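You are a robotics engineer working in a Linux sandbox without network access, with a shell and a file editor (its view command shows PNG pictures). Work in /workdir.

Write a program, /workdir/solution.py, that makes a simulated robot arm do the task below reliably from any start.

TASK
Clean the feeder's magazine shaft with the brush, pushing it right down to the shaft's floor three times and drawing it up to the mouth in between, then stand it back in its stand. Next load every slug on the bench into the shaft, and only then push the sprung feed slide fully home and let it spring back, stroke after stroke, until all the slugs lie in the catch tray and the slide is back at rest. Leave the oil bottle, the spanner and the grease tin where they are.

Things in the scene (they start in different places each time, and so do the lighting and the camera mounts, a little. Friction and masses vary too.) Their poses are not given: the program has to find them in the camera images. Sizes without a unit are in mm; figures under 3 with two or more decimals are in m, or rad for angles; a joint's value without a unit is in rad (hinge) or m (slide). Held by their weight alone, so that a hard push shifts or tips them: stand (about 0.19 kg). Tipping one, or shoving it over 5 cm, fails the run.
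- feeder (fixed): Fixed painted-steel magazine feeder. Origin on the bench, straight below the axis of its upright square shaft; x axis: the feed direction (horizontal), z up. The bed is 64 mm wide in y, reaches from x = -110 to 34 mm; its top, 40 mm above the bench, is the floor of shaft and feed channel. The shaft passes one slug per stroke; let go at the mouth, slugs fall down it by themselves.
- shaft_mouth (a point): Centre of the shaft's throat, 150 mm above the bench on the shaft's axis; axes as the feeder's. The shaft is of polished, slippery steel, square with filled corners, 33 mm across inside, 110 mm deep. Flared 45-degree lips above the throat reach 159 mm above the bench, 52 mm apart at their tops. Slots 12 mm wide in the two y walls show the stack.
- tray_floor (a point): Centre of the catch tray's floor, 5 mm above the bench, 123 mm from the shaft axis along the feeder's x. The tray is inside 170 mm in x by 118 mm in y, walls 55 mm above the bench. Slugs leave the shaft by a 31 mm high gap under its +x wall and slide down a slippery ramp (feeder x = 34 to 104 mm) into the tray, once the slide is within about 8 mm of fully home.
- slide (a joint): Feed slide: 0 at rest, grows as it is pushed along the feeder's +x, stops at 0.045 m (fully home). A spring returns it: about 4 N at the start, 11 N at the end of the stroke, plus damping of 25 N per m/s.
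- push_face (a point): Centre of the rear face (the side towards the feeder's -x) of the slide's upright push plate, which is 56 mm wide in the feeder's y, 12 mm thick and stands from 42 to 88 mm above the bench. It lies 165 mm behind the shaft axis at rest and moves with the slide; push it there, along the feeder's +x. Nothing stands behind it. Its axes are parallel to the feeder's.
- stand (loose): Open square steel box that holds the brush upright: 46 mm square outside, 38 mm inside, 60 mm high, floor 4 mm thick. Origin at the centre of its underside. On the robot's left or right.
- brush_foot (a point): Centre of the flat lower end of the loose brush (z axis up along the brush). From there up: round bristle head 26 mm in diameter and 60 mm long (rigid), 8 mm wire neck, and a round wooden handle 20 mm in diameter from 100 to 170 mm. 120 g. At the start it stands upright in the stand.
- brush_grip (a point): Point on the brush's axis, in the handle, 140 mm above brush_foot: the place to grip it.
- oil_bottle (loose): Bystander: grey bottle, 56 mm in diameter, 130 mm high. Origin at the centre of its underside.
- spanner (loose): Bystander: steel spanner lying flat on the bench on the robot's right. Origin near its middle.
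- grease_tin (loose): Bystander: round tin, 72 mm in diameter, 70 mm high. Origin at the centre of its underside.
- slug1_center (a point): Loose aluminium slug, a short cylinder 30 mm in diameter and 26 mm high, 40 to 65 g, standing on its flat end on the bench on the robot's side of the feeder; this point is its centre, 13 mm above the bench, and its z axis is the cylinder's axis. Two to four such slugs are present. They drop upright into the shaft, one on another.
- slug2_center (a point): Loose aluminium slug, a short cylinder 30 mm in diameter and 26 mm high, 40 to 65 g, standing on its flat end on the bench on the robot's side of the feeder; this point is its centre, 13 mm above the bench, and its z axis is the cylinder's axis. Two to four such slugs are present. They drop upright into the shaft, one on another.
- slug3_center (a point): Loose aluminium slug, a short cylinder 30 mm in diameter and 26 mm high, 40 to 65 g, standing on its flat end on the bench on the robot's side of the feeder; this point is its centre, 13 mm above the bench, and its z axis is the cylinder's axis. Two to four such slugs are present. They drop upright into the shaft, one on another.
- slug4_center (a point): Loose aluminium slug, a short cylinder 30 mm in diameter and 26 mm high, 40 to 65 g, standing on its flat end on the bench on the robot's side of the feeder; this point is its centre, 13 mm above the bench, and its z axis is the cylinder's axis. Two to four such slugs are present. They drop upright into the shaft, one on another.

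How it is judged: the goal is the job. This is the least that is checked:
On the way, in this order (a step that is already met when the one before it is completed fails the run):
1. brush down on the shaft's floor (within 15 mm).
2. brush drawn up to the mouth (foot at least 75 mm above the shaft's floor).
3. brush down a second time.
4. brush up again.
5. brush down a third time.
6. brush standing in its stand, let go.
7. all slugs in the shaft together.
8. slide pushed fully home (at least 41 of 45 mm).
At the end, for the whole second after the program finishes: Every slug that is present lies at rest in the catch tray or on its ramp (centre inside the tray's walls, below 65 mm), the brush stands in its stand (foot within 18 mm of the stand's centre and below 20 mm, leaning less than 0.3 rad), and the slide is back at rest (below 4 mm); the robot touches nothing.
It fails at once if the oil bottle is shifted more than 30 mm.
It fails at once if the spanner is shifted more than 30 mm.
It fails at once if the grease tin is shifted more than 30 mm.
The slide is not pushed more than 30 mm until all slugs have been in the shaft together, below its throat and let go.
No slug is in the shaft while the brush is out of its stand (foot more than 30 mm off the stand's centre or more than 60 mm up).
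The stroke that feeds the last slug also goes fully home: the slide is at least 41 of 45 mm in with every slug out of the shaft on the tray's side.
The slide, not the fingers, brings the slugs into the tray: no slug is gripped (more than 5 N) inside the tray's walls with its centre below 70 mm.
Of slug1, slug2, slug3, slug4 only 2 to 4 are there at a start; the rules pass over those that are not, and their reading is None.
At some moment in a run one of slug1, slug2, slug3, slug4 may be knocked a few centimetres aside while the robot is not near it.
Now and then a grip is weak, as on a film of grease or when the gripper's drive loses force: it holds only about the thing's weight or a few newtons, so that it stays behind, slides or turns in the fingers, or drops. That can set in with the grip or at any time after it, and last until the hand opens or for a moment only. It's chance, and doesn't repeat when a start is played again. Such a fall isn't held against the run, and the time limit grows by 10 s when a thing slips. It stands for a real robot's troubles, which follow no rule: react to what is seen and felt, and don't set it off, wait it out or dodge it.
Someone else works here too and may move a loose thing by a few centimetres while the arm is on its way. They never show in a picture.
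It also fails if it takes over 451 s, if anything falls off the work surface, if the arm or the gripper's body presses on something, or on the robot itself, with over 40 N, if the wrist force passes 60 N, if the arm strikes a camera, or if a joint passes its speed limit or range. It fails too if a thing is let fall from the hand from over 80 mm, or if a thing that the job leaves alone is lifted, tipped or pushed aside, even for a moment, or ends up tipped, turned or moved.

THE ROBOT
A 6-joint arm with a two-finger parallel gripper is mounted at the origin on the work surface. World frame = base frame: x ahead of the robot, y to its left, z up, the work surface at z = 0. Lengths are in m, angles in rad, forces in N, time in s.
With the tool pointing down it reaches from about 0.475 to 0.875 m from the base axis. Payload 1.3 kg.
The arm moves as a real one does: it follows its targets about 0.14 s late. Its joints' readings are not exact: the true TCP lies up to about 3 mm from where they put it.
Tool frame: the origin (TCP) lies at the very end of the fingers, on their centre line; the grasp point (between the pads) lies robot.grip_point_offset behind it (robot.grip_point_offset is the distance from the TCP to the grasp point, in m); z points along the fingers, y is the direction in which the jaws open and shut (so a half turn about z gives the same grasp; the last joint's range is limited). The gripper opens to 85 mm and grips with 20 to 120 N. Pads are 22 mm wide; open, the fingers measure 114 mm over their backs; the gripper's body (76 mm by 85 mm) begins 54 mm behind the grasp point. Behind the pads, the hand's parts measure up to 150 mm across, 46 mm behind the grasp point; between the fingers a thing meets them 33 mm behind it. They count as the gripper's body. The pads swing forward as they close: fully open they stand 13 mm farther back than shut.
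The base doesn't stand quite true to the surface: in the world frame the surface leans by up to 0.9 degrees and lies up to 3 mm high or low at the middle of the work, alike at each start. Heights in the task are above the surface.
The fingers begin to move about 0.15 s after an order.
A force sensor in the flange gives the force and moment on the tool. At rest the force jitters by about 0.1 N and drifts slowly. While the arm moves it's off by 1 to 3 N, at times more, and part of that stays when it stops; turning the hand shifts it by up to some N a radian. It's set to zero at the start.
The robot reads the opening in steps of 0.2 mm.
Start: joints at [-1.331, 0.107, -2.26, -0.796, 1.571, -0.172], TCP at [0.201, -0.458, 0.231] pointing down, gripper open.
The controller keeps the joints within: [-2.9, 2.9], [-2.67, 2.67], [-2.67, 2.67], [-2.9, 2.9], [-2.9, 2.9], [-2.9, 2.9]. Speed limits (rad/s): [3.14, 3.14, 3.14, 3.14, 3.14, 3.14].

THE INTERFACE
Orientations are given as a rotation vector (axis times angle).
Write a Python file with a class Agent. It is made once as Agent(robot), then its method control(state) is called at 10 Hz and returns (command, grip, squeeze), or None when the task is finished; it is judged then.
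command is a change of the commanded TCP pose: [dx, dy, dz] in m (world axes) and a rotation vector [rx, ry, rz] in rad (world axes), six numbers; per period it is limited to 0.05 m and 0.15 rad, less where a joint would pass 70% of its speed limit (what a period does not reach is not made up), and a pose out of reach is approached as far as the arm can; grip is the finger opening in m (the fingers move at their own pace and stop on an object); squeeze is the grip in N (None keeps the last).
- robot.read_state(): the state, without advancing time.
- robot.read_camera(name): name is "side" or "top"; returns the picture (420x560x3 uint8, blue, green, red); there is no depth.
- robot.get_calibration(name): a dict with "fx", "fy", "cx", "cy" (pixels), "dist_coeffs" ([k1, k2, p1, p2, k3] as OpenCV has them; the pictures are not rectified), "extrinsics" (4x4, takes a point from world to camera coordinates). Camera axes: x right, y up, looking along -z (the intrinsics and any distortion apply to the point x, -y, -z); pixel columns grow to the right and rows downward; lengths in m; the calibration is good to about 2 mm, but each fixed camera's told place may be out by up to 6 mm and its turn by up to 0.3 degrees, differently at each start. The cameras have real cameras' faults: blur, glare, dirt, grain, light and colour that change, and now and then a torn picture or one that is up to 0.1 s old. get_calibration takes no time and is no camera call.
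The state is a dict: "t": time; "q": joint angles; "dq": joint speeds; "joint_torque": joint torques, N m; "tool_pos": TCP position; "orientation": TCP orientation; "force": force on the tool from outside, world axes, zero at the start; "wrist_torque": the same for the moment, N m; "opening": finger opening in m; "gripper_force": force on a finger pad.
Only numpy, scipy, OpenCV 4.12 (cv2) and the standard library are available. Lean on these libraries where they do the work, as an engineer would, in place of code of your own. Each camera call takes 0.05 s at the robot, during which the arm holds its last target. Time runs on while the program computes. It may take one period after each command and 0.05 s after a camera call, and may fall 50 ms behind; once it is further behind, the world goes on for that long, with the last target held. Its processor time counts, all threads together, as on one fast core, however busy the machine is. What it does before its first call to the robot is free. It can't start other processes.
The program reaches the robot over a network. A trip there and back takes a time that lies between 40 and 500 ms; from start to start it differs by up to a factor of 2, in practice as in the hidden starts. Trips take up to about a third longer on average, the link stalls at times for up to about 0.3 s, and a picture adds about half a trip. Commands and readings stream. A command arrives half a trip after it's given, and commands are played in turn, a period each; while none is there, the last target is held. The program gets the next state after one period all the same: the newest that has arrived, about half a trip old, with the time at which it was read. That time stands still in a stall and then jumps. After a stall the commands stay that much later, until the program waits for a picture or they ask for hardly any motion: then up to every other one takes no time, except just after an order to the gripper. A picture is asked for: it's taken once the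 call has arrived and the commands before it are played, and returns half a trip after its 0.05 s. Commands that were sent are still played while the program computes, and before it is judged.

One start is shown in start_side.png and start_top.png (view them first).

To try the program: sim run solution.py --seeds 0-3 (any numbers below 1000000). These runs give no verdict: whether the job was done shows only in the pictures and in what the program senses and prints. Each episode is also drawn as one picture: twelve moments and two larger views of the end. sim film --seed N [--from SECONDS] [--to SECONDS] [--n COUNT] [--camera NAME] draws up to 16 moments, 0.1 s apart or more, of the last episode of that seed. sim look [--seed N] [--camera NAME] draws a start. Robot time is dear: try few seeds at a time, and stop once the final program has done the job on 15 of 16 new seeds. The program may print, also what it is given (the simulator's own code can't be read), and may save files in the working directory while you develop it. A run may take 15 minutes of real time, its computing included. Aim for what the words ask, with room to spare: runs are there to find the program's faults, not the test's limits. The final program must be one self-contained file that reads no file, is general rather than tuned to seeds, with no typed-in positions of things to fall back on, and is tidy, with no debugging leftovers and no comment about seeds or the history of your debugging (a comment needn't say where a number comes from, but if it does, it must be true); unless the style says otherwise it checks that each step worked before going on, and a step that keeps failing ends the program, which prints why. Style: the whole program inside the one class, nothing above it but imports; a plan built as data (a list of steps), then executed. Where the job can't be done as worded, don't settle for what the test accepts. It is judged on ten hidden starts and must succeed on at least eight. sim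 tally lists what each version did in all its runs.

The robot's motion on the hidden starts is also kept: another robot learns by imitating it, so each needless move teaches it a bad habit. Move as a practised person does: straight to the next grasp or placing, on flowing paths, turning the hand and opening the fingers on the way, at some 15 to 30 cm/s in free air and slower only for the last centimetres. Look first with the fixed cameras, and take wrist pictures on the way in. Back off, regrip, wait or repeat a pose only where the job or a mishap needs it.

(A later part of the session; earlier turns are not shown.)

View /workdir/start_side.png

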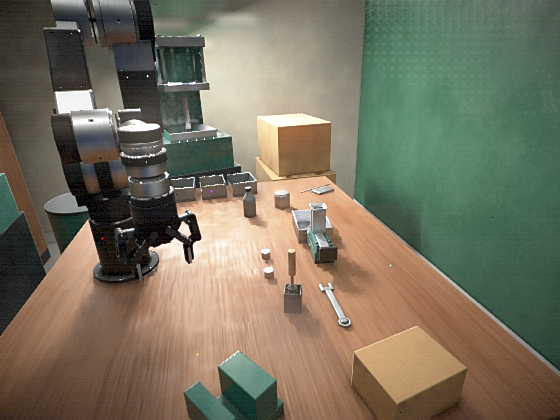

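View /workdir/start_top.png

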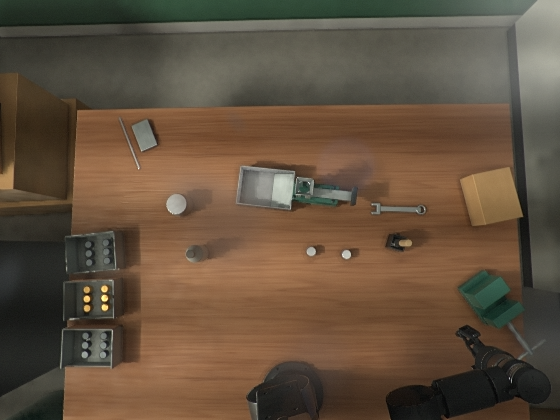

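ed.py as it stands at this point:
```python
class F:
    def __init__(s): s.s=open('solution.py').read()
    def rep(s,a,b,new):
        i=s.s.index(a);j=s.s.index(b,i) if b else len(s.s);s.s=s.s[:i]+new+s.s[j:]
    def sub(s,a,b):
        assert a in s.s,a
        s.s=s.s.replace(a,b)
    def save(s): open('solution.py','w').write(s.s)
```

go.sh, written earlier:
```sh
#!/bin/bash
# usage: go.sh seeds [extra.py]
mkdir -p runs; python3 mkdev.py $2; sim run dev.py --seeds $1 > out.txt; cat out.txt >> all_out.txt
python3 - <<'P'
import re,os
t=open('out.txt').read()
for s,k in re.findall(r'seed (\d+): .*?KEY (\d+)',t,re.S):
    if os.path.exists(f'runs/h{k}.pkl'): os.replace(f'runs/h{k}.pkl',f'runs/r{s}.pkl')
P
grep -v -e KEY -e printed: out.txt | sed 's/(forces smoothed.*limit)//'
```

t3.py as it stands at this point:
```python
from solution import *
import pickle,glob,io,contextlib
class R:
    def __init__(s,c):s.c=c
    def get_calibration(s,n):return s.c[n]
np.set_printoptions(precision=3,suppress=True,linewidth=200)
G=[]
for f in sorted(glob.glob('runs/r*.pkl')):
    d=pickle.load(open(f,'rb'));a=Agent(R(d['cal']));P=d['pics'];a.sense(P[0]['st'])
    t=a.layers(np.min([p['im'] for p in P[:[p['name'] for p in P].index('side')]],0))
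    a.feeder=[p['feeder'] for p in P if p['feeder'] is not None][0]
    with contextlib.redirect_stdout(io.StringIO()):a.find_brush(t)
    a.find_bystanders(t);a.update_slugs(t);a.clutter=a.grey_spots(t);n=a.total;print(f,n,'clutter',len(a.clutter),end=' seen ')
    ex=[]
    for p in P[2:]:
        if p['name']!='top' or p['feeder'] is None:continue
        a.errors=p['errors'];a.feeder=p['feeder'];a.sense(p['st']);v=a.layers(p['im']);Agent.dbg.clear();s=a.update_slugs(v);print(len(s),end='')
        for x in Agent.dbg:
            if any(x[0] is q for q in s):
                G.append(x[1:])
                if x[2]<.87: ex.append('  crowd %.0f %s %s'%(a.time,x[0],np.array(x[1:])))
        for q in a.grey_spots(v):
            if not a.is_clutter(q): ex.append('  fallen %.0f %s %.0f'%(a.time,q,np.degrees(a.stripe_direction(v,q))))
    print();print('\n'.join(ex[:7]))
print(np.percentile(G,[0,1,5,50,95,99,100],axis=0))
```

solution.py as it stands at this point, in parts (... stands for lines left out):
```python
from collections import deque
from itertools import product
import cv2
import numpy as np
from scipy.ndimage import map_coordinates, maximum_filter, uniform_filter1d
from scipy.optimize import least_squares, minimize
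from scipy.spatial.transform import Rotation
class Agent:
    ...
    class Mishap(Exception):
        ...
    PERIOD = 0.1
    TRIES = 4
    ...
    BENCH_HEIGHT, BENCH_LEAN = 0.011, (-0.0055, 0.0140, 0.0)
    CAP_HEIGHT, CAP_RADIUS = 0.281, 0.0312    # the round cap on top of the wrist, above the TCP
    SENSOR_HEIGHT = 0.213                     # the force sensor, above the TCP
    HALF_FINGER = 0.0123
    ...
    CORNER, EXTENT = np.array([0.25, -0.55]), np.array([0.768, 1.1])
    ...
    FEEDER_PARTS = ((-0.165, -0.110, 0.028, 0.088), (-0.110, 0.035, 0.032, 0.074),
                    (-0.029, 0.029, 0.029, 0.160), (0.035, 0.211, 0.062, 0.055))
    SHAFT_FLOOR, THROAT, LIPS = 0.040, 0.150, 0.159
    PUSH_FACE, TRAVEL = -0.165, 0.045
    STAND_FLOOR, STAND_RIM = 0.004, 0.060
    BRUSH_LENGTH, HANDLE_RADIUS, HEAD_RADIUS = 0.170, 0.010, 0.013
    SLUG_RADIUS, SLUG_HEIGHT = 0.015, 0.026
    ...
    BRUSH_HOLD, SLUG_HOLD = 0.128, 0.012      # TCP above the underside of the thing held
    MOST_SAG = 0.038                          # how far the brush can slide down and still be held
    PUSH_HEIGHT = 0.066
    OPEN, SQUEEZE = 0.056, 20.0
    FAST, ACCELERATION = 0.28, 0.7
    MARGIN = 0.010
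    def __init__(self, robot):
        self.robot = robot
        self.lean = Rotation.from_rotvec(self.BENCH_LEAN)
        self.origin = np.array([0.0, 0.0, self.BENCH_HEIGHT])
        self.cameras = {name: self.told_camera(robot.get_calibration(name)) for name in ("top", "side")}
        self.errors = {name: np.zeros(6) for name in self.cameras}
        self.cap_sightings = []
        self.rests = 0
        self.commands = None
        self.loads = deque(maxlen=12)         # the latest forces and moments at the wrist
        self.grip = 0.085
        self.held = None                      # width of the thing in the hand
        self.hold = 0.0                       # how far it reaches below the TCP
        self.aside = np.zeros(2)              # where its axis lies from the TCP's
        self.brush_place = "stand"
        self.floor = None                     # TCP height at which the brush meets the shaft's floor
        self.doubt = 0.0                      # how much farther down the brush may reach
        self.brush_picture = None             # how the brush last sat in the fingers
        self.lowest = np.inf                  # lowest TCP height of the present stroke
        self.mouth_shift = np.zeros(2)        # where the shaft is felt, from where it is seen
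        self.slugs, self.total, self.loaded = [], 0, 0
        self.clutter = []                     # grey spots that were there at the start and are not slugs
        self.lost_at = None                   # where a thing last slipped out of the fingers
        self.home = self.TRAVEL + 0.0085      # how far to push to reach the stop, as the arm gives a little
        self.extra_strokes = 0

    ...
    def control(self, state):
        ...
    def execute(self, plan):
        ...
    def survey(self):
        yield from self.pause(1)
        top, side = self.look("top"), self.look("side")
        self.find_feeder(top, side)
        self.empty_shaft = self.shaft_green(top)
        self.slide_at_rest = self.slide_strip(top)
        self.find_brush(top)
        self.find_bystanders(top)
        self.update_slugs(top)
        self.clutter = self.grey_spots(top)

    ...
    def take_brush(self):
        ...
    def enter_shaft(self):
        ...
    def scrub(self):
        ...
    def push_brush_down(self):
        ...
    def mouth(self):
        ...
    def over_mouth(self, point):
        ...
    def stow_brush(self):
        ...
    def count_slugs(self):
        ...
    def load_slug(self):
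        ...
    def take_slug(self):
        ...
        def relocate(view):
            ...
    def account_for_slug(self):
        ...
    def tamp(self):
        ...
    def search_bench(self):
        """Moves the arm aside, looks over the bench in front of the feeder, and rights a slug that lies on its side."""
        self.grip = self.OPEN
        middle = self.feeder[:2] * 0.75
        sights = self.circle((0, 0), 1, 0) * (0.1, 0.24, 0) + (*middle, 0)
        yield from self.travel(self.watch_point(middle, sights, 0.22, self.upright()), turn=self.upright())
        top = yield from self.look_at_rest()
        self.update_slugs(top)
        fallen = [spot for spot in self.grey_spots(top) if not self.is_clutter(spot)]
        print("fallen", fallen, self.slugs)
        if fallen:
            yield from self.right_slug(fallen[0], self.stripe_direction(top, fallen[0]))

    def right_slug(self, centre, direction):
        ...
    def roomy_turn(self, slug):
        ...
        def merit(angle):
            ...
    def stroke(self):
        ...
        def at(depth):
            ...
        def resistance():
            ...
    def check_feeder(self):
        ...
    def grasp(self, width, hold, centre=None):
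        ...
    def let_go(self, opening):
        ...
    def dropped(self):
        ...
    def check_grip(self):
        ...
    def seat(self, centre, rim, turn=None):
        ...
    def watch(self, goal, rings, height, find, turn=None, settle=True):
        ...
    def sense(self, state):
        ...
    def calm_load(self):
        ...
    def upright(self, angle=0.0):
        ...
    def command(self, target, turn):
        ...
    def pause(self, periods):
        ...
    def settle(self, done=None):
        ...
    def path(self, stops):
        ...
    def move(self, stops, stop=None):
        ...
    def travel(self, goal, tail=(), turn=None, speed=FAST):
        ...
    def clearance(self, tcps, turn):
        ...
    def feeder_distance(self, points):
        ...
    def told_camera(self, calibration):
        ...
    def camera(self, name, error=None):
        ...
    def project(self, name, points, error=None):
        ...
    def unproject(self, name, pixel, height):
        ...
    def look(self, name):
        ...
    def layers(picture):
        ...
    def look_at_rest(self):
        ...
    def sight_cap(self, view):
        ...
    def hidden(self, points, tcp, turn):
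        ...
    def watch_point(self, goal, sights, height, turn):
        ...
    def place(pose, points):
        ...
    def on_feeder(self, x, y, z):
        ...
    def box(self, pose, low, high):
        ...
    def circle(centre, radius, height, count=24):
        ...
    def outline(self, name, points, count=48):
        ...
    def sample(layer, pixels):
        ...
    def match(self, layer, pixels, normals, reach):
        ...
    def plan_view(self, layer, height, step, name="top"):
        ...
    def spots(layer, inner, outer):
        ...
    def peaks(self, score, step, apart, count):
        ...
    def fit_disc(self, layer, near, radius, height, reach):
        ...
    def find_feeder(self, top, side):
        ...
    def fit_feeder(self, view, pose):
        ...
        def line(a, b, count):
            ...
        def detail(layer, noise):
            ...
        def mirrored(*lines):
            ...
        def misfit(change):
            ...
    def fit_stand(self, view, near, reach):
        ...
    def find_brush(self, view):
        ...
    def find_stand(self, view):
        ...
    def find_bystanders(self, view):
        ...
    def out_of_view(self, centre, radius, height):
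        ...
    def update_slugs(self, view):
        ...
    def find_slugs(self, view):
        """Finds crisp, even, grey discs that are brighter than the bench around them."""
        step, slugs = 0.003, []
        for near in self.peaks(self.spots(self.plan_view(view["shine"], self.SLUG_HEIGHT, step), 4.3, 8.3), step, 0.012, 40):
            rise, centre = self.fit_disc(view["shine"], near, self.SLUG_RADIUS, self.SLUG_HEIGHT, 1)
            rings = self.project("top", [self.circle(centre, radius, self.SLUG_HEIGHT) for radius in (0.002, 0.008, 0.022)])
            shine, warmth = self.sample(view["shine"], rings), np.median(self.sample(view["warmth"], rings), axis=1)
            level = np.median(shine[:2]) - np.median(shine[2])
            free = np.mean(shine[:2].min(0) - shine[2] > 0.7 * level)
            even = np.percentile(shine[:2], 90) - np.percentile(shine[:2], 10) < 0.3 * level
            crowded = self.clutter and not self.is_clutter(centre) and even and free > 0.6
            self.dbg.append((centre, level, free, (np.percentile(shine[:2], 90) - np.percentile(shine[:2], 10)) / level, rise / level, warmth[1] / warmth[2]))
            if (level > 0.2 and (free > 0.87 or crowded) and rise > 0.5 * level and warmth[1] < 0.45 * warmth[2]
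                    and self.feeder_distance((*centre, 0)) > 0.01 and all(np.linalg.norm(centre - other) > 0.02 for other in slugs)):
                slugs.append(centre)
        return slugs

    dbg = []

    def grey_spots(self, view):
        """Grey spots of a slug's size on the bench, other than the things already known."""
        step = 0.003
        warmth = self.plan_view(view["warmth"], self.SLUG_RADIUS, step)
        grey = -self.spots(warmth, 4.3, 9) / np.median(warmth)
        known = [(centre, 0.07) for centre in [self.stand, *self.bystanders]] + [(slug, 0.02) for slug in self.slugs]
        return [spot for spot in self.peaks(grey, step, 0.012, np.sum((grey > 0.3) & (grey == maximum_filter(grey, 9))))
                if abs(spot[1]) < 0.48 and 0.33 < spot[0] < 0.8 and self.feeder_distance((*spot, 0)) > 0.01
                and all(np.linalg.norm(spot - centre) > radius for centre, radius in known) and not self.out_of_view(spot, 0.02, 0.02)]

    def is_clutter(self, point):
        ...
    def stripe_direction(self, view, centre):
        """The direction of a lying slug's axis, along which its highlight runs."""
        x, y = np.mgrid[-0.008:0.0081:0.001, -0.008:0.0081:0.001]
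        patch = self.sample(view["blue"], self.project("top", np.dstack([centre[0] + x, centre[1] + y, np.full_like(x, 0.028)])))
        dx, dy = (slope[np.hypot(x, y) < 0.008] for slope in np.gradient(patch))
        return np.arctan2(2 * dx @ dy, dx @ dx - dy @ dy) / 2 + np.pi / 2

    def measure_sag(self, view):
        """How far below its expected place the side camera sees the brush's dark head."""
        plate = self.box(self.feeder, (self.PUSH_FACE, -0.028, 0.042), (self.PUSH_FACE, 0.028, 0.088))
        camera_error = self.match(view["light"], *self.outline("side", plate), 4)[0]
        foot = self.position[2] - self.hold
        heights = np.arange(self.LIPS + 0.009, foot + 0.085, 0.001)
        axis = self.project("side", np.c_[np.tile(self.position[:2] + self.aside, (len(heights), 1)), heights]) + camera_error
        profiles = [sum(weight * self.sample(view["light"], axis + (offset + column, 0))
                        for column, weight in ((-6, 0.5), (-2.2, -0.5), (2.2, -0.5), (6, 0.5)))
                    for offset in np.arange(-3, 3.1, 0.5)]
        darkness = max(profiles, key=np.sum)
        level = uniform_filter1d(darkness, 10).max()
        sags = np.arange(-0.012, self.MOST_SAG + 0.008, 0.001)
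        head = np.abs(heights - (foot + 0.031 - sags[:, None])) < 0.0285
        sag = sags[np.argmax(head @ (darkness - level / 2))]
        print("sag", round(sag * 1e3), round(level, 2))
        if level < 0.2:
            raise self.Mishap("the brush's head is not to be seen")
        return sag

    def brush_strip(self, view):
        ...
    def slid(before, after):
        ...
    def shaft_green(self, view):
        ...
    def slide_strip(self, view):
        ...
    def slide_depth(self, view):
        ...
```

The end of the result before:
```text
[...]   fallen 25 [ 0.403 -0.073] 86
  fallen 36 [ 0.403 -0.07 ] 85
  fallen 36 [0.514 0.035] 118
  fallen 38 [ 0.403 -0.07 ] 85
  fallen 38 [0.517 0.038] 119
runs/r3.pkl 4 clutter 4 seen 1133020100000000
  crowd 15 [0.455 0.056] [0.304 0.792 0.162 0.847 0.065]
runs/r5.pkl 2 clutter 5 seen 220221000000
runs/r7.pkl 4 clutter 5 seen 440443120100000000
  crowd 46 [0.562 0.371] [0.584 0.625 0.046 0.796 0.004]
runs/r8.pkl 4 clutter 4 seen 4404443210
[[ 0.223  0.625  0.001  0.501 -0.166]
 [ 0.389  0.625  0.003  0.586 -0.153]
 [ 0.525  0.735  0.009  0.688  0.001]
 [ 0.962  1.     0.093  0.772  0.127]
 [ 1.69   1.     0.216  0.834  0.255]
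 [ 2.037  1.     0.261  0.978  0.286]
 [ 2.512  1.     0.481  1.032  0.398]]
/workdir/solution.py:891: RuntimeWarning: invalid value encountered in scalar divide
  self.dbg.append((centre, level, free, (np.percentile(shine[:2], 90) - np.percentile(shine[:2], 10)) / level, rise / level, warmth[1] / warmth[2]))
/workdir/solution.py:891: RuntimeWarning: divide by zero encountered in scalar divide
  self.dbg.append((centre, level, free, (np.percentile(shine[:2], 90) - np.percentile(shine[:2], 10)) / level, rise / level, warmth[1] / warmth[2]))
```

```bash
cd /workdir; python3 - <<'E'
from ed import F
f=F()
f.sub("        self.clutter = []                     # grey spots that were there at the start and are not slugs\n","        self.bare = None                      # the pixels in which a slug may turn up\n")
f.sub("self.clutter = self.grey_spots(top)","self.bare = self.bare_bench(top)")
f.sub("self.clutter and not self.is_clutter(centre) and even","self.is_bare(centre) and even")
f.sub('''        fallen = [spot for spot in self.grey_spots(top) if not self.is_clutter(spot)]
        print("fallen", fallen, self.slugs)
        if fallen:
            yield from self.right_slug(fallen[0], self.stripe_direction(top, fallen[0]))
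''','''        fallen = self.find_fallen_slug(top)
        print("fallen", fallen, self.slugs)
        if fallen and self.loaded + len(self.slugs) < self.total:
            yield from self.right_slug(*fallen)
''')
f.rep("    def grey_spots","    def measure_sag",'''    def bare_bench(self, view):
        """Marks the pixels that show nothing but wood or slugs."""
        wood = np.median(self.plan_view(view["warmth"], 0.0, 0.008))
        bare = np.uint8(view["warmth"] > 0.55 * wood)
        for slug in self.slugs:
            cv2.circle(bare, np.int32(self.project("top", (*slug, self.SLUG_HEIGHT))).tolist(), 9, 1, -1)
        return cv2.erode(bare, np.ones((5, 5)))

    def is_bare(self, point):
        return self.bare is not None and self.sample(self.bare, self.project("top", [(*point, self.SLUG_RADIUS)]))[0] > 0

    def find_fallen_slug(self, view):
        """A new grey spot that is no standing slug, and the direction of its axis, along which its highlight runs."""
        step = 0.003
        warmth = self.plan_view(view["warmth"], self.SLUG_RADIUS, step)
        grey = -self.spots(warmth, 4.3, 9) / np.median(warmth)
        for spot in self.peaks(grey, step, 0.012, 40):
            if (grey[tuple(np.round((spot - self.CORNER) / step).astype(int))] > 0.3 and self.is_bare(spot)
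                    and 0.36 < np.linalg.norm(spot) < 0.85 and self.feeder_distance((*spot, 0)) > 0.01
                    and all(np.linalg.norm(spot - slug) > 0.02 for slug in self.slugs)
                    and np.linalg.norm(spot - self.stand) > 0.07 and not self.out_of_view(spot, 0.03, 0.02)):
                x, y = np.mgrid[-0.008:0.0081:0.001, -0.008:0.0081:0.001]
                patch = self.sample(view["blue"], self.project("top", np.dstack([spot[0] + x, spot[1] + y, np.full_like(x, 0.028)])))
                dx, dy = (slope[np.hypot(x, y) < 0.008] for slope in np.gradient(patch))
                return spot, np.arctan2(2 * dx @ dy, dx @ dx - dy @ dy) / 2 + np.pi / 2
        return None

''')
f.save()
s=open('t3.py').read().replace("a.clutter=a.grey_spots(t)","a.bare=a.bare_bench(t)").replace("'clutter',len(a.clutter),","")
i=s.index("        for q in a.grey");j=s.index("    print();")
s=s[:i]+"""        q=a.find_fallen_slug(v)
        if q:
            ex.append('  fallen %.0f %s %.0f'%(a.time,q[0],np.degrees(q[1]))+str([np.array(x[1:]) for x in Agent.dbg if np.linalg.norm(x[0]-q[0])<.01][:1]))
            c=a.project('top',(*q[0],.02)).astype(int);im=cv2.resize(p['im'][c[1]-20:c[1]+20,c[0]-20:c[0]+20],(240,240),interpolation=cv2.INTER_CUBIC);cv2.putText(im,'%s %.0f'%(f[6:-4],a.time),(4,18),0,.6,(0,255,255),2)
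            if f[6:-4] not in('1','2','10','21'):T.append(im)
"""+s[j:].replace("ex[:7]","ex[:5]")+"T=(T+[0*T[0]]*16)[:16];cv2.imwrite('z.png',np.vstack([np.hstack(T[:8]),np.hstack(T[8:])]))"
open('t3.py','w').write(s.replace("G=[]","G=[];T=[]"))
E
python3 t3.py 2>/dev/null| grep -v '^$'; wc solution.py; grep -c "    def " solution.py; grep -o "    def [a-z_]*" solution.py | sort | uniq -d
```

View /workdir/z.png

```text
runs/r0.pkl 4 seen 4414432210
  fallen 32 [0.445 0.08 ] 89[array([0.654, 0.833, 0.36 , 0.757, 0.105])]
runs/r1.pkl 3 seen 1222211
  fallen 19 [ 0.406 -0.073] 86[array([1.723, 0.667, 0.883, 0.439, 0.067])]
  fallen 21 [ 0.403 -0.073] 86[array([1.545, 0.583, 1.082, 0.473, 0.075])]
  fallen 36 [ 0.403 -0.079] 119[array([1.283, 0.625, 1.547, 0.56 , 0.077])]
  fallen 38 [ 0.403 -0.079] 119[array([1.36 , 0.625, 1.45 , 0.548, 0.075])]
runs/r10.pkl 3 seen 1222211
  fallen 19 [ 0.604 -0.076] 78[array([0.452, 0.542, 1.904, 0.329, 0.22 ])]
  fallen 21 [ 0.607 -0.079] 78[array([0.252, 0.542, 3.404, 0.519, 0.3  ])]
  fallen 25 [ 0.607 -0.079] 78[array([0.251, 0.542, 3.644, 0.552, 0.311])]
  fallen 36 [0.511 0.035] 117[array([0.575, 0.583, 1.668, 0.533, 0.217])]
  fallen 38 [0.511 0.035] 117[array([0.568, 0.583, 1.626, 0.528, 0.22 ])]
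runs/r100.pkl 2 seen 22122210
runs/r101.pkl 2 seen 22122210
runs/r102.pkl 4 seen 44044423210
runs/r103.pkl 3 seen 331333210
runs/r11.pkl 2 seen 122211000011111121111122111111111101000100000
  crowd 5 [ 0.447 -0.153] [1.237 0.75  0.006 0.787 0.002]
  crowd 6 [0.449 0.044] [0.814 0.708 0.002 0.666 0.001]
  crowd 6 [0.45  0.044] [1.261 0.625 0.008 0.67  0.002]
  crowd 9 [ 0.452 -0.151] [1.634 0.833 0.013 0.734 0.003]
  crowd 30 [ 0.453 -0.15 ] [1.084 0.75  0.004 0.766 0.001]
runs/r12.pkl 4 seen 44034342210
runs/r14.pkl 4 seen 1133020100000000
runs/r15.pkl 4 seen 0033020100000000
runs/r16.pkl 3 seen 33033320210
runs/r19.pkl 4 seen 44044430320
runs/r2.pkl 3 seen 2322211
  fallen 18 [ 0.4   -0.076] 84[array([0.469, 0.5  , 0.526, 0.419, 0.234])]
  fallen 20 [ 0.4   -0.076] 86[array([0.498, 0.542, 0.549, 0.46 , 0.213])]
  fallen 34 [ 0.4   -0.076] 84[array([0.471, 0.583, 0.55 , 0.452, 0.23 ])]
  fallen 36 [ 0.403 -0.076] 83[array([0.424, 0.667, 0.655, 0.447, 0.227])]
runs/r21.pkl 4 seen 3333322
  fallen 19 [ 0.4   -0.073] 85[array([0.205, 0.542, 3.516, 0.587, 0.438])]
  fallen 21 [ 0.403 -0.073] 85[array([0.203, 0.542, 3.6  , 0.586, 0.442])]
  fallen 25 [ 0.403 -0.073] 86[array([0.161, 0.542, 3.374, 0.595, 0.454])]
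  fallen 36 [ 0.403 -0.07 ] 85[array([0.178, 0.542, 3.998, 0.635, 0.455])]
  fallen 38 [ 0.403 -0.07 ] 85[array([0.191, 0.542, 3.568, 0.595, 0.448])]
runs/r3.pkl 4 seen 1133020100000000
  crowd 15 [0.455 0.056] [0.304 0.792 0.162 0.847 0.065]
runs/r5.pkl 2 seen 220221000000
runs/r7.pkl 4 seen 440443020100000000
runs/r8.pkl 4 seen 4404443210
[[ 0.304  0.625  0.002  0.622 -0.166]
 [ 0.441  0.75   0.005  0.665 -0.154]
 [ 0.541  0.979  0.011  0.696  0.001]
 [ 0.994  1.     0.092  0.772  0.133]
 [ 1.715  1.     0.203  0.824  0.254]
 [ 2.076  1.     0.252  0.849  0.285]
 [ 2.512  1.     0.481  0.895  0.288]]
  973  6158 54327 solution.py
85
```

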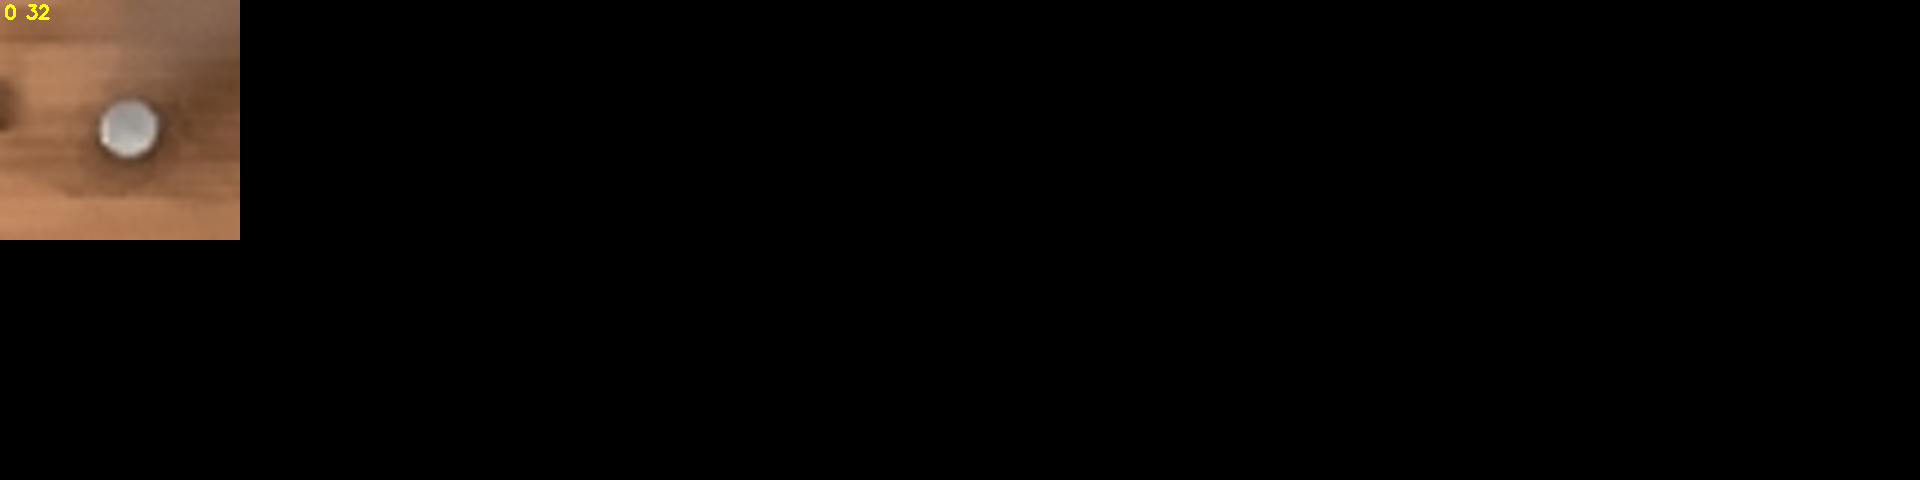

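```bash
cd /workdir; cat > t4.py <<'E'
from solution import *
import pickle
class R:
    def __init__(s,c):s.c=c
    def get_calibration(s,n):return s.c[n]
np.set_printoptions(precision=3,suppress=True,linewidth=200);T=[]
for sd,t0,t1 in((102,40,47),(12,28,47)):
    d=pickle.load(open(f'runs/r{sd}.pkl','rb'));a=Agent(R(d['cal']))
    for p in d['pics']:
        if p['name']=='top' and t0<p['st']['t']<t1:
            a.errors=p['errors'];a.feeder=p['feeder'];a.sense(p['st']);Agent.dbg.clear();s=a.find_slugs(a.layers(p['im']));print(sd,a.time,a.position,np.array(p['slugs']).tolist() and np.round(p['slugs'],3).tolist())
            for x in Agent.dbg:
                if x[5]<.4 and x[4]>.55 and x[1]>.2 and x[0][0]<.56 and abs(x[0][1])<.26:print('   ',x[0],np.array(x[1:]),a.out_of_view(x[0],.01,.026))
            T.append(cv2.resize(p['im'][190:300,200:360],None,fx=4,fy=4,interpolation=cv2.INTER_CUBIC))
T=(T+[0*T[0]]*9)[:9];cv2.imwrite('z.png',np.vstack([np.hstack(T[i:i+3]) for i in(0,3,6)]))
E
python3 t4.py
```

View /workdir/z.png

```text
102 41.525 [0.53  0.115 0.061] [[0.413, -0.15], [0.436, -0.047], [0.487, 0.072]]
    [ 0.436 -0.047] [1.514 1.    0.171 0.683 0.034] False
    [ 0.413 -0.15 ] [0.735 1.    0.057 0.719 0.036] False
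    [0.487 0.072] [0.673 0.833 0.327 0.723 0.041] False
102 42.9583 [0.526 0.167 0.06 ] [[0.436, -0.047], [0.413, -0.15]]
    [ 0.436 -0.047] [1.239 1.    0.162 0.678 0.045] False
    [ 0.413 -0.15 ] [1.139 1.    0.093 0.727 0.025] False
    [0.487 0.072] [0.883 1.    0.106 0.72  0.014] False
12 29.4583 [0.462 0.227 0.06 ] [[0.475, 0.065], [0.474, -0.17], [0.443, 0.181], [0.548, -0.024]]
    [0.475 0.065] [1.237 1.    0.084 0.786 0.186] False
    [ 0.474 -0.17 ] [1.099 1.    0.08  0.804 0.199] False
    [ 0.548 -0.024] [0.683 1.    0.078 0.798 0.173] False
    [0.443 0.18 ] [0.521 0.708 0.685 0.666 0.239] False
12 30.6083 [0.475 0.26  0.099] [[0.475, 0.065], [0.474, -0.17], [0.548, -0.024]]
    [0.475 0.065] [1.197 1.    0.102 0.794 0.194] False
    [ 0.474 -0.17 ] [1.058 1.    0.092 0.816 0.2  ] False
    [0.443 0.181] [0.813 1.    0.174 0.751 0.22 ] False
    [ 0.548 -0.024] [0.673 1.    0.059 0.805 0.168] False
12 37.975 [0.575 0.042 0.1  ] [[0.475, 0.065], [0.474, -0.17], [0.548, -0.024]]
    [ 0.474 -0.17 ] [1.181 1.    0.106 0.813 0.188] False
    [ 0.548 -0.024] [0.561 1.    0.066 0.788 0.165] False
12 44.5917 [0.526 0.116 0.061] [[0.474, -0.17], [0.475, 0.065]]
    [ 0.474 -0.17 ] [1.082 1.    0.111 0.831 0.197] False
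    [0.476 0.065] [0.439 1.    0.097 0.792 0.242] False
```

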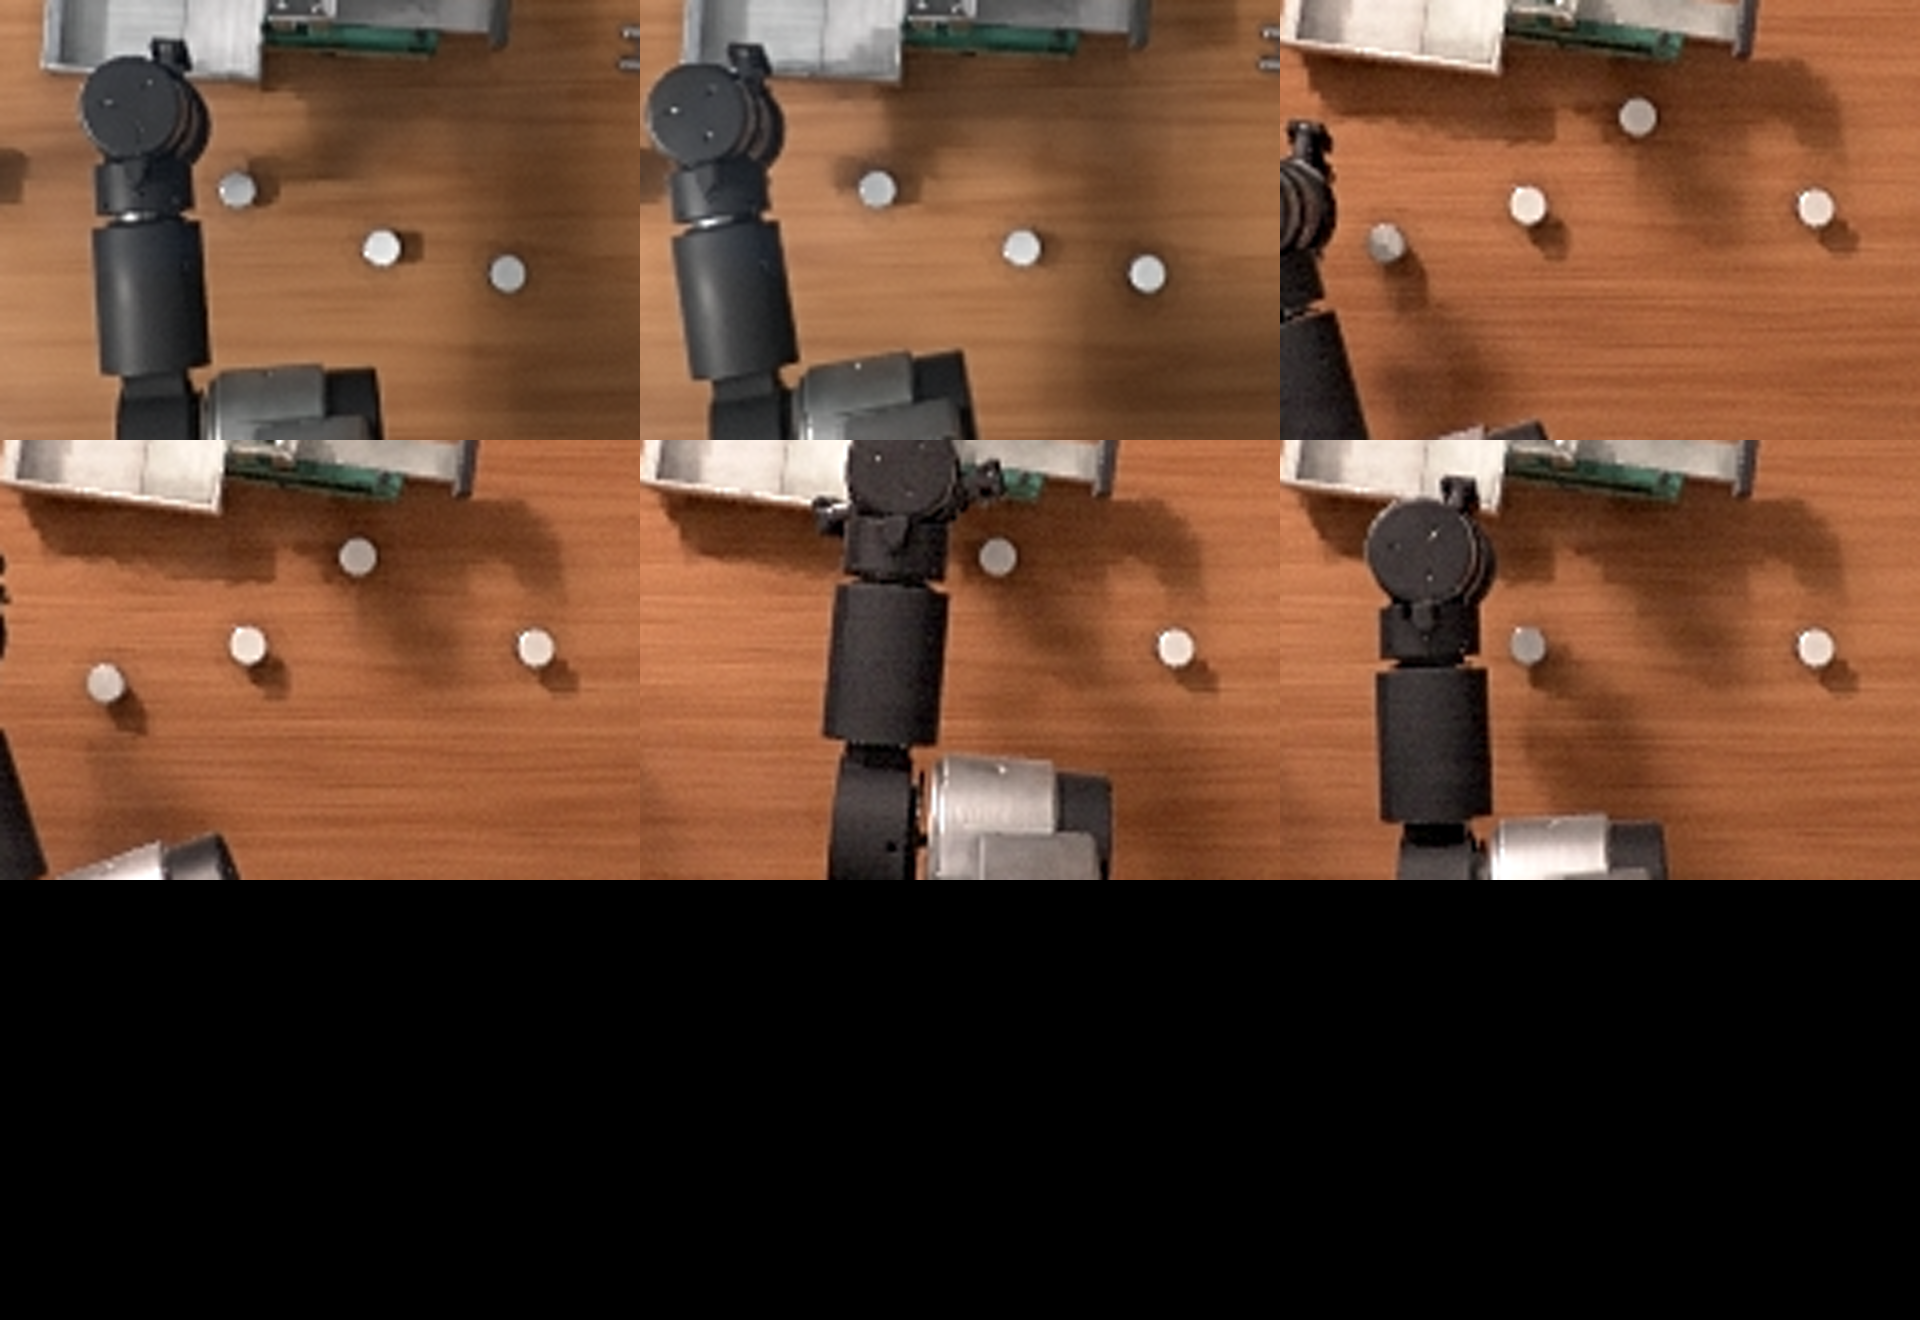

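```bash
cd /workdir; python3 - <<'E'
from ed import F
f=F()
f.rep("            free = np.mean(shine","    def bare_bench",'''            standing_out = np.mean(shine[:2].min(0) - shine[2] > 0.7 * level)
            even = np.percentile(shine[:2], 90) - np.percentile(shine[:2], 10) < level
            clear = level > 0.12 and standing_out > 0.5 if self.is_bare(centre) else level > 0.2 and standing_out > 0.87
            if (clear and even and rise > 0.58 * level and warmth[1] < 0.45 * warmth[2]
                    and self.feeder_distance((*centre, 0)) > 0.01 and all(np.linalg.norm(centre - other) > 0.02 for other in slugs)):
                slugs.append(centre)
        return slugs

''')
f.save()
s=open('t3.py').read().replace("Agent.dbg.clear();","Agent.dbg=[];").replace("print(np.percentile(G","#").replace("T=(T+","#")
open('t3.py','w').write(s)
E
python3 t3.py 2>/dev/null| grep -v '^$' | cut -c1-60
cat > x_inj.py <<'E'
PLAN={'r':None}
class Agent(Logged):
    def survey(s):
        yield from super().survey()
        K={(0.652,.031):'stay,slide1,lift',(0.644,-.016):'high,lose,mid',(0.649,.039):'slide2,mouth',(0.639,-.033):'small,wedge',(.662,-.018):'mid,mid2',(.665,.042):'slide3,mid'}
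        s.inj=set(K[min(K,key=lambda c:np.hypot(*(s.feeder[:2]-c)))].split(','));print(s.inj);s.n=0;s.force_open=0
    def hit(s,k):
        if k in s.inj: s.inj.remove(k);print('INJECT',k,round(s.time,1));return True
    def control(s,st):
        c=super().control(st)
        if c is None or not hasattr(s,'inj'):return c
        z=s.target[2];d=np.linalg.norm(s.target[:2]-s.feeder[:2])
        if s.held==.02 and s.tag[:5]=='bring' and z<.15 and s.hit('stay'):s.force_open=7
        if s.held==.02 and s.n==2 and s.floor and s.lowest<.172 and z>.2 and s.hit('lose'):s.force_open=4
        if s.held==.03 and s.hold>.01:
            if z<.02 and s.hit('lift'):s.force_open=5
            if d<.17 and z>.08 and s.hit('mid'):s.force_open=3
            if s.loaded==2 and z>.07 and s.hit('mid2'):s.force_open=3
            if d<.002 and z<.18 and s.hit('mouth'):s.force_open=3
            if d<.009 and s.loaded==1 and s.hit('wedge'):s.force_open=3
        if s.force_open:s.force_open-=1;return c[0],(s.held or .03)+.008,20
        return c
    def shift(s,dz):
        s.grip=.03;yield from s.pause(4);p=s.target.copy();yield from s.move([(p+[0,0,dz],.05,0)]);s.grip=0;yield from s.pause(12)
    def push_brush_down(s):
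        yield from super().push_brush_down();s.n+=1
        for k,n,dz in(('slide1',1,.012),('slide2',2,.028),('small',1,.005),('slide3',3,.011)):
            if s.n==n and s.hit(k):h=s.held;s.held=None;yield from s.shift(dz);s.held=h
    def take_brush(s):
        yield from super().take_brush()
        if s.hit('high'):yield from s.shift(.018)
E
./go.sh 5,6,7,22,9,13 x_inj.py | grep -v -e "seat \[" -e "stroke " -e drawn
```

```text
runs/r0.pkl 4 seen 4414442210
runs/r1.pkl 3 seen 1222211
  fallen 19 [ 0.406 -0.073] 86[]
  fallen 21 [ 0.403 -0.073] 86[]
  fallen 36 [ 0.403 -0.079] 119[]
  fallen 38 [ 0.403 -0.079] 119[]
runs/r10.pkl 3 seen 1222211
  fallen 19 [ 0.604 -0.076] 78[]
  fallen 21 [ 0.607 -0.079] 78[]
  fallen 25 [ 0.607 -0.079] 78[]
  fallen 36 [0.511 0.035] 117[]
  fallen 38 [0.511 0.035] 117[]
runs/r100.pkl 2 seen 22122210
runs/r101.pkl 2 seen 22122210
runs/r102.pkl 4 seen 44044433210
runs/r103.pkl 3 seen 331333210
runs/r11.pkl 2 seen 2222110000112111211111221111111111010001
runs/r12.pkl 4 seen 44034442210
runs/r14.pkl 4 seen 1133020100000000
runs/r15.pkl 4 seen 0033020100000000
runs/r16.pkl 3 seen 33033320210
runs/r19.pkl 4 seen 44044430320
runs/r2.pkl 3 seen 2322211
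  fallen 18 [ 0.4   -0.076] 84[]
  fallen 20 [ 0.4   -0.076] 86[]
  fallen 34 [ 0.4   -0.076] 84[]
  fallen 36 [ 0.403 -0.076] 83[]
runs/r21.pkl 4 seen 3333322
  fallen 19 [ 0.4   -0.073] 85[]
  fallen 21 [ 0.403 -0.073] 85[]
  fallen 25 [ 0.403 -0.073] 86[]
  fallen 36 [ 0.403 -0.07 ] 85[]
  fallen 38 [ 0.403 -0.07 ] 85[]
runs/r3.pkl 4 seen 1133020100000000
runs/r5.pkl 2 seen 220221000000
runs/r7.pkl 4 seen 440443020100000000
runs/r8.pkl 4 seen 4404443210
seed 5: stopped at 29.92 s: the force at the wrist passed 60 N (29.92 s, 0.68 s of it while the program computed)
  peaks : {'wrist_N': 60.6, 'joint_speed': 0.39}
    brush 0.092 [ 0.4438 -0.3352] [ 0.4438 -0.3328]
    {'slide1', 'lift', 'stay'}
    brush 0.065 [ 0.4468 -0.3345] [ 0.4481 -0.3323]
    INJECT stay 5.7
    7.2 s, bring the brush to the shaft: it has slipped out of the fingers.
    brush 0.066 [ 0.4463 -0.3352] [ 0.4468 -0.3315]
    sag -1 1.01
    floor 0.5
    INJECT slide1 19.9
    slid 8 0.94 0.79
    floor 8.7
seed 6: ran (83.12 s, 1.04 s of it while the program computed)
  peaks : {'wrist_N': 20.59, 'joint_speed': 0.39}; upsets: ['slug1 knocked at 19.8 s']
    brush 0.208 [ 0.4988 -0.322 ] [ 0.5    -0.3203]
    {'high', 'lose', 'mid'}
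    brush 0.153 [ 0.5026 -0.3195] [ 0.5026 -0.3179]
    INJECT high 5.9
    sag 19 1.04
    floor 18.1
    floor -0.8
    INJECT lose 23.9
    25.4 s, scrub the shaft: it has slipped out of the fingers.
    floor 0.2
    slid 1 1.0 0.89
    stand 0.49431202 [-0.0006 -0.0003]
    INJECT mid 45.8
    46.8 s, load a slug: it has slipped out of the fingers.
    fallen None [array([0.44936975, 0.16947732]), array([0.45426649, 0.04045131]), array([ 0.52055844, -0.06425616])]
    green 0.22875705 0.2243259 slide 0.0
    Done after 81.6 s: shaft brushed, 3 slugs fed into the tray.
seed 7: stopped at 26.33 s: the force at the wrist passed 60 N (26.33 s, 0.67 s of it while the program computed)
  peaks : {'wrist_N': 60.0, 'joint_speed': 0.3}
    brush 0.199 [0.4879 0.3241] [0.4873 0.3263]
    {'mouth', 'slide2'}
    brush 0.19 [0.4874 0.3298] [0.4871 0.332 ]
    sag 8 0.74
    floor 3.7
    slid 0 0.93 0.85
    INJECT slide2 20.4
    slid 4 0.79 0.75
seed 22: ran (68.78 s, 1.1 s of it while the program computed)
  peaks : {'wrist_N': 27.33, 'joint_speed': 0.38}
    brush 0.157 [ 0.4654 -0.3017] [ 0.464  -0.3029]
    {'small', 'wedge'}
    brush 0.11 [ 0.4682 -0.2989] [ 0.4687 -0.2987]
    sag -1 0.95
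    floor 0.1
    INJECT small 14.0
    slid 0 0.98 0.88
    slid 0 0.98 0.85
    slid 0 1.0 0.82
    stand 0.38661227 [0.0022 0.0026]
    33.8 s, load a slug: it has slipped out of the fingers.
    37.5 s, load a slug: it has slipped out of the fingers.
    INJECT wedge 48.9
    50.2 s, load a slug: it has slipped out of the fingers.
    fallen None []
    green 0.19153969 0.17939986 slide 0.0
    Done after 67.3 s: shaft brushed, 2 slugs fed into the tray.
seed 9: ran (81.78 s, 1.08 s of it while the program computed)
  peaks : {'wrist_N': 27.91, 'joint_speed': 0.37}; upsets: ['slug1 was moved 22 mm at 5.4 s', 'slug4 knocked at 39.2 s']
    brush 0.141 [ 0.4885 -0.3014] [ 0.4891 -0.2988]
    {'mid2', 'mid'}
    brush 0.13 [ 0.4847 -0.303 ] [ 0.4855 -0.2999]
    sag 3 0.64
    floor 0.2
    slid 0 0.94 0.54
    slid 1 0.98 0.42
    slid 0 1.0 0.46
    stand 0.45278546 [-0.0014  0.0003]
    INJECT mid 34.1
    34.3 s, load a slug: it has slipped out of the fingers.
    INJECT mid2 51.9
    52.3 s, load a slug: it has slipped out of the fingers.
    green 0.0985658 0.12335948 slide 0.0
    Done after 80.3 s: shaft brushed, 4 slugs fed into the tray.
seed 13: ran (82.1 s, 1.1 s of it while the program computed)
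  peaks : {'wrist_N': 19.22, 'joint_speed': 0.37}; upsets: ['slug1 was moved 32 mm at 3.2 s', 'slug1 knocked at 48.4 s']
    brush 0.089 [0.5031 0.3632] [0.5032 0.3666]
    {'mid', 'slide3'}
    brush 0.08 [0.503  0.3637] [0.5033 0.3667]
    sag -2 1.17
    floor 0.5
    slid 0 0.96 0.79
    slid 1 0.99 0.69
    INJECT slide3 22.7
    slid 10 0.79 0.76
    stand 0.34175608 [ 0.0014 -0.0016]
    INJECT mid 37.2
    38.2 s, load a slug: it has slipped out of the fingers.
    fallen (array([ 0.505, -0.01 ]), np.float32(0.044666767)) [array([ 0.42155754, -0.1747492 ])]
    green 0.13628577 0.14474572 slide 0.001
    Done after 80.6 s: shaft brushed, 2 slugs fed into the tray.
6 run
```

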